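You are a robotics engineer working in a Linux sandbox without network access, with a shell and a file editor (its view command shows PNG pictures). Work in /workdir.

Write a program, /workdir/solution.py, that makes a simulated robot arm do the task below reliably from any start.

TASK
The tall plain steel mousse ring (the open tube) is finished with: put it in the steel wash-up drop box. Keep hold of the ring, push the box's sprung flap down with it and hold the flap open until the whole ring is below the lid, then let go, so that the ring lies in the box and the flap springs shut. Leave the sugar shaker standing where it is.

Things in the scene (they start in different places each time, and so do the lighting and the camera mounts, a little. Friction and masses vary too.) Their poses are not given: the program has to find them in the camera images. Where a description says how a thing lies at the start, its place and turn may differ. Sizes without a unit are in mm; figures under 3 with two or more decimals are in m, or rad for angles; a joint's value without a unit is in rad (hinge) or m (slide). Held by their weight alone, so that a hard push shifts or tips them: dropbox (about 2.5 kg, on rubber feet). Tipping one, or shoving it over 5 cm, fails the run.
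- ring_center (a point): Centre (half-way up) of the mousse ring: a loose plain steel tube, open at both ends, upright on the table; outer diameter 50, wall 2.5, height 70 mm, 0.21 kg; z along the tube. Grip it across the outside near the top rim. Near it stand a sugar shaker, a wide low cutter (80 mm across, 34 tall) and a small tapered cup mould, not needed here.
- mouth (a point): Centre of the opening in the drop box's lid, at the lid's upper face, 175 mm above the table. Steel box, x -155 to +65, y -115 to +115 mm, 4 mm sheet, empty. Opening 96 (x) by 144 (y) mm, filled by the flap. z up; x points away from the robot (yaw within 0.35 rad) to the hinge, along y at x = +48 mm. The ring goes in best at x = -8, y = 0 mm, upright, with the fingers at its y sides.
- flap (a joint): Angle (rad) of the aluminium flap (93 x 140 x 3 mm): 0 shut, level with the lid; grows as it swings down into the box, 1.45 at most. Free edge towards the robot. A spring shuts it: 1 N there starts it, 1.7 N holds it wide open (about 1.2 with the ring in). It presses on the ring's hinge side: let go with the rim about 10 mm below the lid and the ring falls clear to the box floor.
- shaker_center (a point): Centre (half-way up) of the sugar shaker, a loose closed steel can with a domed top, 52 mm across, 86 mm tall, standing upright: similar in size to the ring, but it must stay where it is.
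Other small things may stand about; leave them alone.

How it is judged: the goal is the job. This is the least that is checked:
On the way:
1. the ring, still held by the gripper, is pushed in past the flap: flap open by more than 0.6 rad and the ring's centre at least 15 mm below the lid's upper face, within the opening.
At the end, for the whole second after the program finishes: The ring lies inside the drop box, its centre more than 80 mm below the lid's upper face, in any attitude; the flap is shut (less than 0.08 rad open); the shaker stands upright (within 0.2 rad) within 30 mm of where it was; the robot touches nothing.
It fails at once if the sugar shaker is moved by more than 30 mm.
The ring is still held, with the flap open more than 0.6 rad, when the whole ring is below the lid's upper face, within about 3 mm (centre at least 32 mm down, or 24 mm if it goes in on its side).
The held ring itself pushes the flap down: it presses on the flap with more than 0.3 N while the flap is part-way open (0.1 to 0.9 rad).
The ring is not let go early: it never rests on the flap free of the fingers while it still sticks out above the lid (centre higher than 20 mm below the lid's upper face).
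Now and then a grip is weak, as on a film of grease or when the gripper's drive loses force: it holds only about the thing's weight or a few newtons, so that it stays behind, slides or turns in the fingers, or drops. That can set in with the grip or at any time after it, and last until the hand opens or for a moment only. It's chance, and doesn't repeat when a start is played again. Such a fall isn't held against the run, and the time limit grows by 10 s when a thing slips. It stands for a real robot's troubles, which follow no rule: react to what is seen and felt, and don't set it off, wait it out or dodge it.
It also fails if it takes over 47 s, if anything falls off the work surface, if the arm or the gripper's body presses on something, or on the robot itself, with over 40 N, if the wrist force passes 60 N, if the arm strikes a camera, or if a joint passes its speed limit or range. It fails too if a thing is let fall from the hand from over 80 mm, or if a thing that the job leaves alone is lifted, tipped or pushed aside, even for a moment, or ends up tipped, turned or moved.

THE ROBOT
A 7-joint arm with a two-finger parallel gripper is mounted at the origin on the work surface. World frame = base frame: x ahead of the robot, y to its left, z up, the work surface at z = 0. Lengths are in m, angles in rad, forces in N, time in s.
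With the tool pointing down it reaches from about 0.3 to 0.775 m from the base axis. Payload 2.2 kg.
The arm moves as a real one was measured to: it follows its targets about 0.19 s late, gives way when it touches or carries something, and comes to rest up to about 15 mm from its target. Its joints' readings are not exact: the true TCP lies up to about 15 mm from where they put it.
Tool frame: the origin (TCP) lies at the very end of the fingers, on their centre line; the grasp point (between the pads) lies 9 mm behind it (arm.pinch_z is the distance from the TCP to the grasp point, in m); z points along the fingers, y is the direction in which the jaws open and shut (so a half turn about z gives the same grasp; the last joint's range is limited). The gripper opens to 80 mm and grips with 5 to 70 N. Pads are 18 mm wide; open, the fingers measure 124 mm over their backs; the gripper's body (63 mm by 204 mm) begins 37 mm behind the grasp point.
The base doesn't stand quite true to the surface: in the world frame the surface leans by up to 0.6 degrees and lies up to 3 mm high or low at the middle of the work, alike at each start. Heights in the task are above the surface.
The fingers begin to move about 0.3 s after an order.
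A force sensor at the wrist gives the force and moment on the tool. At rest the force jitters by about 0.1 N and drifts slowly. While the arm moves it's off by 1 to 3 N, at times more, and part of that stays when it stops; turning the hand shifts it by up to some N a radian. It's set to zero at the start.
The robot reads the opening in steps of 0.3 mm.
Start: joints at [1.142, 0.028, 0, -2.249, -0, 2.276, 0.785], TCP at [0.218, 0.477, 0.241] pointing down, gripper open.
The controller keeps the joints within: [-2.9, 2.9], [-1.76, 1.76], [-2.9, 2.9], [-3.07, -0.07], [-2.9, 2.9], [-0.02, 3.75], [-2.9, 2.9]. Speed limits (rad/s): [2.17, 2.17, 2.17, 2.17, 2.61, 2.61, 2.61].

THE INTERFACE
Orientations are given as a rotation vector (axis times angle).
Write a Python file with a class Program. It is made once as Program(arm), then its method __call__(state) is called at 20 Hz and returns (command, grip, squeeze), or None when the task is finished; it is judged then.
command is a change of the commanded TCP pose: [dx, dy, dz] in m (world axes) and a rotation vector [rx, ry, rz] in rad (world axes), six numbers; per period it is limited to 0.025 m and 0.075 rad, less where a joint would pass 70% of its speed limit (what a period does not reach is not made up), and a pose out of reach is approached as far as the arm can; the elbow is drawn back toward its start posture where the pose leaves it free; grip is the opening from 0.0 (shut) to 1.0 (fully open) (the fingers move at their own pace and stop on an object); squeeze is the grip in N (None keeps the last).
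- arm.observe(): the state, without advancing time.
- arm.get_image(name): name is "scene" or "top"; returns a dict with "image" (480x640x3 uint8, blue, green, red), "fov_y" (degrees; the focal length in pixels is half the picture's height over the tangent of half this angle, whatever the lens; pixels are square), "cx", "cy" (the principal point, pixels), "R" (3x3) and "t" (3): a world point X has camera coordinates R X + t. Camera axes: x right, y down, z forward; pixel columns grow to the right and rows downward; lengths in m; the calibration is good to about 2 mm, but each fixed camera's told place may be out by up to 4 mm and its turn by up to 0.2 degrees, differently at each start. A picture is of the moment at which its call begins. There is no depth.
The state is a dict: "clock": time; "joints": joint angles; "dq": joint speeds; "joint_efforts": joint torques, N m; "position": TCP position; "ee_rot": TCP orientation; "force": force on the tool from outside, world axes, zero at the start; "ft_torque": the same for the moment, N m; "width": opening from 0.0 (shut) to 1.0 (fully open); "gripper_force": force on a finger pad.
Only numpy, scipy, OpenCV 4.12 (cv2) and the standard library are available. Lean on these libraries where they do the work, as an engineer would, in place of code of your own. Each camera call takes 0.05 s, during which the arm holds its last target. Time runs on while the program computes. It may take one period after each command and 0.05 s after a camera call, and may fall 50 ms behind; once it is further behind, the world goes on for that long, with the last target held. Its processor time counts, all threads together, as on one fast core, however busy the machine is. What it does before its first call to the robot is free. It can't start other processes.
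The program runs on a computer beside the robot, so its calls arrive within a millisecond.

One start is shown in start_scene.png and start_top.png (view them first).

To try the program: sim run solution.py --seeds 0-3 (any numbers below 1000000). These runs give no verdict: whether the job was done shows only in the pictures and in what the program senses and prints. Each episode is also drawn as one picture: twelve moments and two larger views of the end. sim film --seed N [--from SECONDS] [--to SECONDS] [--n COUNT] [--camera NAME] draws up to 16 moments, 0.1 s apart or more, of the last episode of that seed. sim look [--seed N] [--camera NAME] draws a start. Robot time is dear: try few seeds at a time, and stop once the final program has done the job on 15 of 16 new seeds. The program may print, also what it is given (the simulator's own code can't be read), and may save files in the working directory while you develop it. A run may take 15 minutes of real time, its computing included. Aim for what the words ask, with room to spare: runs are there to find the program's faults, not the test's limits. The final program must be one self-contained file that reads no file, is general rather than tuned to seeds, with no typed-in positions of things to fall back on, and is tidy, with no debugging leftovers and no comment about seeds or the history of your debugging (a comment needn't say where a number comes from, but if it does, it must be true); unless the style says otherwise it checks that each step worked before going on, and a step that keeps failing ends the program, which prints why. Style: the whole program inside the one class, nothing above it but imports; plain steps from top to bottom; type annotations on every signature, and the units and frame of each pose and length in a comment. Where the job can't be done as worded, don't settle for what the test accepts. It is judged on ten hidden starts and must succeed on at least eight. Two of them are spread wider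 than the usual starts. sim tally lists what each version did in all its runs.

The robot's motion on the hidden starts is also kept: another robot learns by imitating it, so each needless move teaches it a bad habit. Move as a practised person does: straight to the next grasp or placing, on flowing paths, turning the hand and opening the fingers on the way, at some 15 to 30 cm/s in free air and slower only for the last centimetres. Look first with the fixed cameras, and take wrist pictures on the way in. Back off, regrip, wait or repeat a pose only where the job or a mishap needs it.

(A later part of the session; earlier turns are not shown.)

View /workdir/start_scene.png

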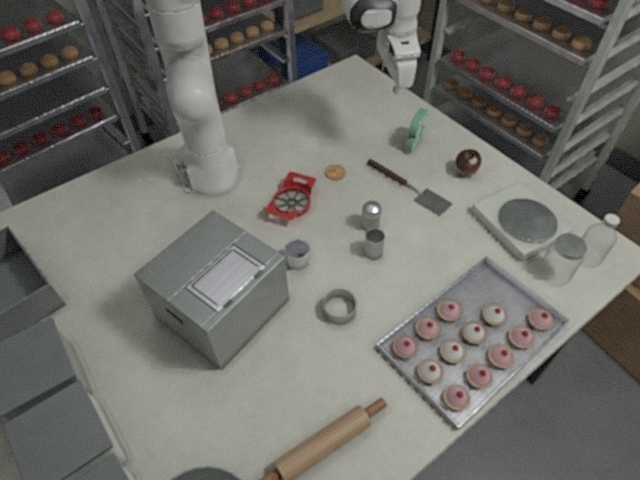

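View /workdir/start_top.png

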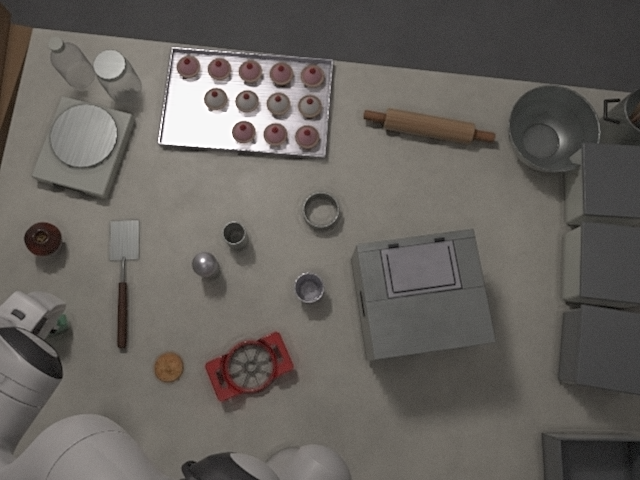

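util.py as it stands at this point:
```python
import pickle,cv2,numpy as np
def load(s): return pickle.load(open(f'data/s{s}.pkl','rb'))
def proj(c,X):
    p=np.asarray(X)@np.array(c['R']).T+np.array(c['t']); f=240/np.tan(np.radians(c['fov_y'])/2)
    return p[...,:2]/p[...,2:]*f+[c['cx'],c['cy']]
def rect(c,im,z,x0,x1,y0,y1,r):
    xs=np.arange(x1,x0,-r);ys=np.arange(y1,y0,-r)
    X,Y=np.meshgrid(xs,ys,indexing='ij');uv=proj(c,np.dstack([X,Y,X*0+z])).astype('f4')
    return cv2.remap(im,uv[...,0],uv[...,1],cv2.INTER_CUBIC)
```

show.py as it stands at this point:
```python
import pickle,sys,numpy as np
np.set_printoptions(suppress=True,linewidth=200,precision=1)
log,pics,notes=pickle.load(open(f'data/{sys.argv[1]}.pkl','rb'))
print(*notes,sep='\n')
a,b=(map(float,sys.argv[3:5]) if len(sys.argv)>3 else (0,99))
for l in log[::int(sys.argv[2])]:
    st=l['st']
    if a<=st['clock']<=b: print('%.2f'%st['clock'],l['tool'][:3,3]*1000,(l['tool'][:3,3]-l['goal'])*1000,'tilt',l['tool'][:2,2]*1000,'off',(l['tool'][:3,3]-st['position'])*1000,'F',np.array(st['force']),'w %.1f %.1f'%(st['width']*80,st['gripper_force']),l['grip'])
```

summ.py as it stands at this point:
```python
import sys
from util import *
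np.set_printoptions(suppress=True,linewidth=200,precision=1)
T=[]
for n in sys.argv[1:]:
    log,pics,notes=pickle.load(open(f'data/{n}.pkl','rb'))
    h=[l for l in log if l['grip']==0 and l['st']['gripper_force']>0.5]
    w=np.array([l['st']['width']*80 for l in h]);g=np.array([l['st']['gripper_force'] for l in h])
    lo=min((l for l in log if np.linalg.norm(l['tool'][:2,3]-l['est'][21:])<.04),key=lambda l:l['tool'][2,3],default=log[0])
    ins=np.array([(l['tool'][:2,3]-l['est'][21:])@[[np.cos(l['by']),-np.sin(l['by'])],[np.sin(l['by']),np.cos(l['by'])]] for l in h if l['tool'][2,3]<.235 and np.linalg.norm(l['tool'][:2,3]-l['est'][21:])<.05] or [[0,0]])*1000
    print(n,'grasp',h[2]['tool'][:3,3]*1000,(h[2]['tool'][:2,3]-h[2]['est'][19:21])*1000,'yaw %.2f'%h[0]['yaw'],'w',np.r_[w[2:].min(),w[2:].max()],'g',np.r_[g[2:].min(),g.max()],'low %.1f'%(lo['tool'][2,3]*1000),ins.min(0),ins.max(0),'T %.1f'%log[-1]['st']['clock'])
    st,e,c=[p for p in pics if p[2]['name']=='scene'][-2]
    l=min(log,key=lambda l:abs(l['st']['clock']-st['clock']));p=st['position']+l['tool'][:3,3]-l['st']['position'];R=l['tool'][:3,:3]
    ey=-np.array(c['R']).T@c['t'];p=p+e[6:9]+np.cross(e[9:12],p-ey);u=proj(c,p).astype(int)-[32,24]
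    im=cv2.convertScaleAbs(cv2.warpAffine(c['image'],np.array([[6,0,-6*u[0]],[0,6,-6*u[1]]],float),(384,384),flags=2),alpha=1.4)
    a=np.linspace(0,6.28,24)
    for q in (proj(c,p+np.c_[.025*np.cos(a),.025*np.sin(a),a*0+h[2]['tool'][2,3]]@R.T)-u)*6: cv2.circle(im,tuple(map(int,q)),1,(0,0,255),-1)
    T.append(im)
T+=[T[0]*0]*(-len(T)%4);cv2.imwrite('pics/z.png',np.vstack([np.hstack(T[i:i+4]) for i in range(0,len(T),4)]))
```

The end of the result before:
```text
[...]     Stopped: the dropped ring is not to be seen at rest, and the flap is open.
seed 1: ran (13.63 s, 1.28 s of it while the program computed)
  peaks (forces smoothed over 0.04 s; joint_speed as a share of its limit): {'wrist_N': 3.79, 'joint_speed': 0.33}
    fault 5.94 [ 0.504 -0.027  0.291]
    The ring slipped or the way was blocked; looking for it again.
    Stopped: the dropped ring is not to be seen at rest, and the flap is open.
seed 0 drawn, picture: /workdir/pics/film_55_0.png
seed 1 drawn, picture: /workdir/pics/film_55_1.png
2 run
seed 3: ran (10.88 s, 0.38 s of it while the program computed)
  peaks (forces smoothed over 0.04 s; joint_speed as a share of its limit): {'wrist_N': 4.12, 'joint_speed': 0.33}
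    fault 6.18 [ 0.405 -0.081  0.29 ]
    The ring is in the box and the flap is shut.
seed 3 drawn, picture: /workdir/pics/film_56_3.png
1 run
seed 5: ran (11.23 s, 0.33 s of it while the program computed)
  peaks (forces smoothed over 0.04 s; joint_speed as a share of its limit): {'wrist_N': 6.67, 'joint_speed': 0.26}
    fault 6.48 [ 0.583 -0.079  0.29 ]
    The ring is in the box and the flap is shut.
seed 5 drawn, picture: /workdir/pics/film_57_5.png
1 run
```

```bash
cd /workdir; cat > last.py <<'E'
import sys
from util import *
T=[]
for n in sys.argv[1:]:
    log,pics,notes=pickle.load(open(f'data/{n}.pkl','rb'))
    for cam in('top','scene'):
        st,e,c=[p for p in pics if p[2]['name']==cam][-1];im=c['image'].copy();cv2.putText(im,'%s %.1f'%(n,st['clock']),(5,25),0,.8,(0,255,255),2);T.append(cv2.resize(im,(512,384),interpolation=3))
T+=[T[0]*0]*(-len(T)%4);cv2.imwrite('pics/z.png',np.vstack([np.hstack(T[i:i+4]) for i in range(0,len(T),4)]))
E
python3 last.py A8 B10 B11 C0 C1 A9 E3 E5; python3 show.py A9 3 4 19 | grep -v '^(' | sed 's/off \[[^]]*\]//;s/tilt \[[^]]*\]//'; python3 show.py E5 2 7 10 | grep -v '^(' | sed 's/off \[[^]]*\]//;s/tilt \[[^]]*\]//'
```

View /workdir/pics/z.png

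```text
4.01 [428.8 135.5  53.7] [-0.   0.5 -9.3]   F [-1.5 -0.7  1.9] w 49.5 45.0 0.0
4.16 [429.2 135.4  53.8] [  0.3   0.3 -32.7]   F [-0.6 -0.6 -2.8] w 49.5 45.0 0.0
4.31 [431.7 136.2  60. ] [  2.9   1.1 -63.7]   F [-0.6 -0.4 -3.5] w 49.5 45.0 0.0
4.46 [434.  138.3  84.7] [  5.2   3.2 -78. ]   F [-0.1  0.4 -3.8] w 49.5 45.0 0.0
4.61 [436.7 139.7 126.2] [  7.4   5.4 -75.4]   F [-0.3  0.  -2.6] w 49.5 45.0 0.0
4.76 [436.1 138.1 171.6] [  2.3  10.8 -65. ]   F [-0.1 -1.5 -0.4] w 51.8 0.0 0.0
4.91 [435.9 133.4 216.3] [ -0.3  10.  -29.6]   F [-0.1  0.8  0.8] w 54.3 0.0 0.85
5.06 [438.1 125.8 248.3] [1.8 2.4 2.4]   F [-0.4 -0.7  1.8] w 43.7 0.0 0.85
5.21 [438.  122.6 252.8] [ 1.7 -0.9  6.9]   F [-0.6 -0.8  0.2] w 36.0 0.0 0.85
5.36 [436.8 123.7 248.2] [0.5 0.2 2.3]   F [-0.2 -0.4 -0.3] w 49.5 0.0 0.85
5.51 [436.  124.6 245.4] [-0.3  1.1 -1.4]   F [-0.6 -0.3 -0.4] w 64.1 0.0 0.85
5.66 [436.2 123.8 245.4] [-0.   0.4 -5.5]   F [-0.8 -0.7 -0.2] w 67.9 0.0 0.85
5.86 [437.6 123.4 247. ] [  1.3   0.  -17.9]   F [-0.7 -0.6 -0.4] w 67.9 0.0 0.85
6.01 [437.6 123.9 251.7] [  1.3   0.4 -33. ]   F [-0.4 -0.3 -1.5] w 67.9 0.0 0.85
6.16 [438.7 124.5 269.7] [  2.4   1.1 -20.3]   F [-0.1 -0.6 -0.9] w 67.9 0.0 0.85
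6.31 [439.6 124.5 288.9] [ 7.5 -5.6 -1.1]   F [-0.5 -0.4  1.2] w 67.9 0.0 0.85
6.46 [437.4 125.7 294.5] [ 17.9 -24.3   4.5]   F [-0.2 -1.4  0.2] w 67.9 0.0 0.85
6.61 [431.7 136.  291.9] [ 32.1 -45.6   1.9]   F [ 0.1 -1.3 -0.5] w 67.9 0.0 0.85
6.76 [417.5 161.6 288.3] [ 38.7 -52.9  -1.7]   F [ 0.3 -1.4 -0.9] w 67.9 0.0 0.85
6.91 [395.2 199.2 288.6] [ 37.2 -48.3  -1.4]   F [-0.2 -0.3 -0.4] w 67.9 0.0 0.85
7.06 [370.9 234.  290.8] [ 33.6 -46.5   0.8]   F [-0.5 -0.3  0.1] w 67.9 0.0 0.85
7.21 [348.3 264.  291.7] [ 31.9 -49.5   1.7]   F [ 0.1 -0.8  0.6] w 67.9 0.0 0.85
7.36 [324.9 292.4 290.8] [ 29.2 -54.1   0.8]   F [-0.6 -1.6 -0.3] w 67.9 0.0 0.85
7.51 [300.9 322.5 291.8] [ 26.1 -57.    1.8]   F [-1.3 -1.3 -0.5] w 67.9 0.0 0.85
7.66 [279.8 355.4 293.7] [ 25.8 -57.    3.7]   F [-1.4 -1.   0.4] w 67.9 0.0 0.85
7.81 [260.  388.9 293.7] [ 26.4 -56.    3.7]   F [-0.2 -0.5 -0.5] w 67.9 0.0 0.85
7.96 [239.1 422.8 292.4] [ 19.7 -44.5   2.4]   F [-0.3  0.   0.1] w 67.9 0.0 0.85
8.11 [220.2 453.6 291.5] [  6.3 -22.5   1.5]   F [-1.8  0.4 -0.1] w 67.9 0.0 0.85
8.48 [210.1 478.5 288.1] [-4.1  2.6 -1.4]   F [-0.6 -0.7 -0.1] w 67.9 0.0 1.0
8.90 [212.6 477.8 288.4] [-11.4  12.1   4.8]   F [-0.8 -0.2 -0.1] w 67.9 0.0 1.0
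9.05 [216.8 474.9 287.5] [-23.5  26.5  13.7]   F [-1.4 -0.2 -0.4] w 67.9 0.0 1.0
9.20 [230.1 461.6 280. ] [-31.7  35.8  19.1]   F [-1.5  0.   0.2] w 77.9 0.0 1.0
9.35 [251.4 441.9 266.7] [-32.   38.8  18.8]   F [-0.7 -0.1 -0.5] w 80.0 0.0 1.0
9.50 [273.9 418.8 251.9] [-31.   38.4  17.1]   F [-1.2 -1.  -0.8] w 80.0 0.0 1.0
9.65 [295.  394.2 239.4] [-31.5  36.5  17.6]   F [-0.8 -0.4 -0.3] w 80.0 0.0 1.0
9.80 [315.6 370.4 228.7] [-32.4  35.4  19.9]   F [ 0.  -1.1  0.2] w 80.0 0.0 1.0
9.95 [335.8 345.9 219. ] [-33.8  33.7  23.1]   F [ 0.4 -0.7 -0.1] w 80.0 0.0 1.0
10.15 [363.2 315.1 203.1] [-34.8  32.7  25.6]   F [-0.7 -0.8 -0.7] w 80.0 0.0 1.0
10.35 [389.4 288.2 184.9] [-34.5  33.1  31.2]   F [-0.4 -0.2 -0.3] w 80.0 0.0 1.0
10.50 [408.1 266.1 168.6] [-29.7  25.6  34.9]   F [-0.4 -0.2 -0.1] w 80.0 0.0 1.0
10.70 [429.1 240.7 142.5] [-18.9  10.8  38.4]   F [-0.2 -0.4 -0.8] w 80.0 0.0 1.0
10.85 [440.  229.9 121.7] [-9.2  1.2 42.6]   F [ 0.6 -0.9  1.1] w 80.0 0.0 1.0
11.00 [445.  227.3  97.7] [-4.1 -1.4 39.6]   F [ 0.7 -0.4 -0. ] w 80.0 0.0 1.0
11.15 [444.6 228.3  71.2] [-4.6 -0.4 23.8]   F [-0.5 -0.2 -0.6] w 80.0 0.0 1.0
11.30 [444.2 229.2  51.5] [-4.9  0.5 13.2]   F [-0.1 -0.  -0.8] w 80.0 0.0 1.0
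11.45 [446.3 229.3  41.8] [-2.9  0.6 12.6]   F [-0.  -0.1 -0.3] w 80.0 0.0 1.0
11.60 [447.7 229.1  35.8] [-1.4  0.4 15.4]   F [-0.4 -0.5  0.1] w 80.0 0.0 1.0
11.75 [447.2 228.9  27.9] [-1.9  0.2  9.9]   F [-0.1 -0.  -0.4] w 80.0 0.0 1.0
11.90 [446.6 229.   19.6] [-2.6  0.3  1.6]   F [-0.3 -0.3 -0.4] w 80.0 0.0 0.0
12.05 [447.5 229.2  16.2] [-1.7  0.5 -1.8]   F [-0.2 -0.3 -0.6] w 80.0 0.0 0.0
12.20 [449.  229.7  16.8] [-0.1  1.  -1.2]   F [ 0.   0.  -0.2] w 77.9 0.0 0.0
12.35 [449.4 229.8  17. ] [ 0.2  1.1 -1. ]   F [ 0.1 -0.1  0. ] w 64.4 0.0 0.0
12.50 [449.2 230.2  17. ] [ 0.   1.5 -2.9]   F [ 0.4  0.4 -0.9] w 49.8 40.1 0.0
12.65 [449.2 230.2  17. ] [  0.    1.5 -15.1]   F [-0.3  0.2 -0.2] w 49.5 45.0 0.0
12.80 [449.8 230.1  17.7] [  0.6   1.4 -43.2]   F [-0.9 -0.3 -3.4] w 49.5 45.0 0.0
12.95 [453.9 231.6  29. ] [  4.8   2.9 -70.7]   F [-0.6  0.1 -4.1] w 49.5 45.0 0.0
13.10 [458.3 231.9  60.6] [  9.2   3.2 -78.1]   F [-0.7  0.4 -3.4] w 49.5 45.0 0.0
13.25 [461.2 233.2 105.4] [ 12.1   4.5 -72.3]   F [ 0.7 -1.4 -2.4] w 49.5 45.0 0.0
13.40 [459.2 234.5 150.8] [  8.5   9.1 -65.5]   F [-0.4 -0.2 -2.3] w 49.5 45.0 0.0
13.55 [454.4 231.4 192. ] [ -1.8  18.4 -57.7]   F [-0.4  0.9 -2.1] w 49.5 45.0 0.0
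13.70 [452.9 223.4 229.7] [-12.8  31.5 -43.1]   F [-0.5  0.9 -2.2] w 49.5 45.0 0.0
13.85 [459.5 207.2 260.7] [-20.   45.9 -25.6]   F [-0.3  0.7 -1.8] w 49.5 45.0 0.0
14.00 [472.5 179.4 280.1] [-22.9  53.4  -9.9]   F [-0.9  0.5 -1.3] w 49.5 45.0 0.0
14.15 [487.6 143.6 288.2] [-23.8  53.1  -1.8]   F [-0.3 -0.1 -1.7] w 49.5 45.0 0.0
14.30 [500.8 106.6 291. ] [-26.7  51.6   1. ]   F [-1.2 -0.4 -2.8] w 49.5 45.0 0.0
14.45 [515.3  71.7 291.3] [-28.2  52.3   1.3]   F [-0.5 -0.6 -1.7] w 49.5 45.0 0.0
14.60 [531.8  36.7 290.8] [-27.8  52.9   0.8]   F [ 0.  -0.8 -2.3] w 49.5 45.0 0.0
14.75 [548.4   0.1 290.4] [-27.2  51.8   0.4]   F [-0.4 -1.  -2.6] w 49.5 45.0 0.0
14.95 [569.2 -46.5 290.2] [-27.6  52.8   0.9]   F [ 0.3 -1.4 -2.4] w 49.5 45.0 0.0
15.15 [589.2 -89.9 290.4] [-28.3  55.3  12. ]   F [ 0.6 -1.2 -1.3] w 49.5 45.0 0.0
15.30 [ 604.8 -124.1  287.3] [-23.4  44.7  27.9]   F [-0.5 -0.3 -1.7] w 49.5 45.0 0.0
15.45 [ 619.9 -158.5  273.5] [-12.6  20.   36.5]   F [-0.1 -1.7 -2.4] w 49.5 45.0 0.0
15.60 [ 626.8 -178.2  247.9] [-6.4  1.6 23.2]   F [-0.7 -1.6 -2. ] w 49.5 45.0 0.0
15.75 [ 632.  -180.8  224.9] [-1.2 -0.9 10.6]   F [-0.7 -0.9 -3. ] w 49.5 45.0 0.0
15.90 [ 635.7 -177.3  214.6] [ 2.5  2.6 10.8]   F [-0.4 -0.5 -3.1] w 49.5 45.0 0.0
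16.05 [ 637.6 -177.5  211. ] [ 4.4  2.4 17.7]   F [-0.9 -0.5 -1.7] w 49.5 45.0 0.0
16.20 [ 637.2 -180.2  202.6] [ 4.  -0.2 19.9]   F [-1.  -0.8 -2. ] w 49.5 45.0 0.0
16.35 [ 636.1 -180.4  189.9] [ 2.9 -0.5 17.7]   F [-3.2 -0.5  5. ] w 49.5 45.0 0.0
16.50 [ 636.7 -180.3  187.4] [ 3.6 -0.3 25.7]   F [-3.8 -0.8  6.4] w 49.5 45.0 0.0
16.65 [ 637.  -180.1  183.2] [ 3.8 -0.2 31.9]   F [-3.8 -0.2  9. ] w 49.5 45.0 0.0
16.80 [ 633.5 -177.3  171.4] [ 0.3  2.6 30. ]   F [-4.8  0.6  3.7] w 49.5 45.0 0.0
16.95 [ 630.7 -175.7  150.3] [-2.5  4.2 12.3]   F [-4.4  0.8 -1.1] w 49.5 45.0 0.0
17.10 [ 631.3 -177.   133.5] [-1.8  3.  -4.5]   F [-8.2  3.  16.1] w 49.5 45.0 0.85
17.25 [ 632.1 -177.6  133.7] [-1.1  2.3 -4.3]   F [-3.8  0.9  0.2] w 49.5 45.0 0.85
17.40 [ 632.6 -178.   134. ] [-0.6  2.  -4. ]   F [-0.9 -0.3 -0.6] w 51.8 0.0 0.85
17.55 [ 635.3 -179.5  136. ] [ 2.1  0.4 -5.5]   F [-2.5  0.9  1.3] w 64.9 1.1 0.85
17.70 [ 635.8 -178.9  136.9] [  2.6   1.  -23. ]   F [-3.4  0.8 -0. ] w 67.9 1.1 0.85
17.85 [ 636.7 -179.6  141.7] [  3.5   0.3 -52. ]   F [-3.1  0.5 -1.6] w 67.9 1.0 0.85
18.00 [ 637.4 -180.7  164.3] [  4.3  -0.7 -68.4]   F [-1.3 -0.5 -1.5] w 67.9 0.4 0.85
18.15 [ 640.3 -181.5  207. ] [  7.2  -1.6 -60. ]   F [-1.6 -0.8 -0.3] w 67.9 0.0 0.85
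18.30 [ 639.4 -181.   252. ] [  6.2  -1.1 -34. ]   F [-0.5  0.2  1.2] w 67.9 0.0 0.85
18.45 [ 636.6 -180.2  283. ] [ 3.4 -0.3 -7. ]   F [-1.2 -1.1  1.4] w 67.9 0.0 0.85
7.08 [ 581.3 -193.1  237.7] [-5.5 -1.6 14.3]   F [ 0.1 -1.6 -3.5] w 50.0 5.0 0.0
7.18 [ 583.8 -191.6  227. ] [-3.1 -0.1 10.6]   F [-1.1 -0.3 -1. ] w 50.0 5.0 0.0
7.28 [ 586.3 -189.4  223.1] [-0.5  2.1 13.7]   F [ 0.1 -0.4  0. ] w 50.0 5.0 0.0
7.38 [ 587.6 -189.2  222.4] [ 0.8  2.3 20. ]   F [0.  0.  1.2] w 50.0 5.0 0.0
7.48 [ 588.1 -190.6  220.5] [ 1.3  0.9 25.1]   F [0.  0.3 2.4] w 49.8 5.0 0.0
7.58 [ 587.7 -192.1  214.5] [ 0.8 -0.6 26.1]   F [-1.3 -0.5  3.1] w 49.8 4.9 0.0
7.68 [ 586.  -192.5  205.8] [-0.8 -1.  24.4]   F [-3.5  0.2  3.3] w 49.3 5.0 0.0
7.78 [ 584.  -191.9  196.7] [-2.8 -0.4 22.3]   F [-4.1  0.1  3.4] w 49.0 5.0 0.0
7.88 [ 582.6 -191.3  187.8] [-4.2  0.2 20.4]   F [-4.1  0.1  2.9] w 49.0 5.0 0.0
7.98 [ 582.2 -191.   179.3] [-4.7  0.5 18.9]   F [-4.7  0.5  1.9] w 48.8 5.0 0.0
8.08 [ 582.5 -190.9  171.3] [-4.3  0.6 17.9]   F [-4.1  0.1  1.6] w 48.8 5.0 0.0
8.18 [ 583.3 -190.8  163.7] [-3.6  0.7 16.7]   F [-3.9  0.   1.1] w 48.8 5.0 0.0
8.28 [ 583.7 -190.6  156.2] [-3.1  0.9 12.2]   F [-4.1  0.4  0.4] w 48.8 5.0 0.0
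8.38 [ 583.8 -190.5  149. ] [-3.  1.  5.]   F [-3.8  0.5 -0.8] w 48.8 5.0 0.0
8.48 [ 583.5 -190.4  143.4] [-3.3  1.1 -0.6]   F [-5.9  0.9  0.5] w 48.3 45.0 0.85
8.58 [ 582.9 -190.5  141.4] [-3.9  1.  -2.6]   F [-5.2  1.2  0.3] w 48.3 45.0 0.85
8.68 [ 583.2 -190.5  141.3] [-3.6  1.  -2.7]   F [-5.5  0.9 -0.1] w 48.3 45.0 0.85
8.78 [ 584.3 -190.6  141.6] [-2.6  0.9 -2.4]   F [ 1.  -0.5 -0.1] w 50.5 0.0 0.85
8.88 [ 588.6 -190.8  143.5] [ 1.7  0.7 -0.5]   F [ 0.9 -0.3  0.4] w 59.1 0.0 0.85
8.98 [ 590.1 -189.9  144.4] [ 3.3  1.6 -3.1]   F [-1.7  0.8  1.2] w 66.6 1.1 0.85
9.08 [ 590.3 -189.3  144.3] [  3.5   2.2 -13.7]   F [-1.4  1.   1.3] w 67.9 1.1 0.85
9.18 [ 590.4 -189.4  144.7] [  3.6   2.  -30.8]   F [-1.6  1.4  0.5] w 67.9 1.1 0.85
9.28 [ 590.8 -190.3  148.3] [  4.    1.2 -51.4]   F [-2.   0.5 -0.5] w 67.9 1.0 0.85
9.38 [ 591.4 -191.7  160. ] [  4.5  -0.2 -65.7]   F [-1.1  0.6 -1.3] w 67.9 0.7 0.85
9.48 [ 593.4 -193.1  182.7] [  6.6  -1.6 -68.5]   F [ 0.1 -0.7 -1.1] w 67.9 0.0 0.85
9.58 [ 595.6 -193.4  211.9] [  8.7  -1.9 -59.1]   F [ 0.3 -0.5  0.3] w 67.9 0.0 0.85
9.68 [ 595.4 -192.7  242. ] [  8.6  -1.2 -41.8]   F [ 1.  -0.8  1.6] w 67.9 0.0 0.85
9.78 [ 593.6 -191.8  267.9] [  6.8  -0.3 -21.5]   F [ 1.5 -1.3  1.4] w 67.9 0.0 0.85
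9.88 [ 591.6 -191.3  285.3] [ 4.8  0.2 -4.7]   F [0.1 0.  1.7] w 67.9 0.0 0.85
```

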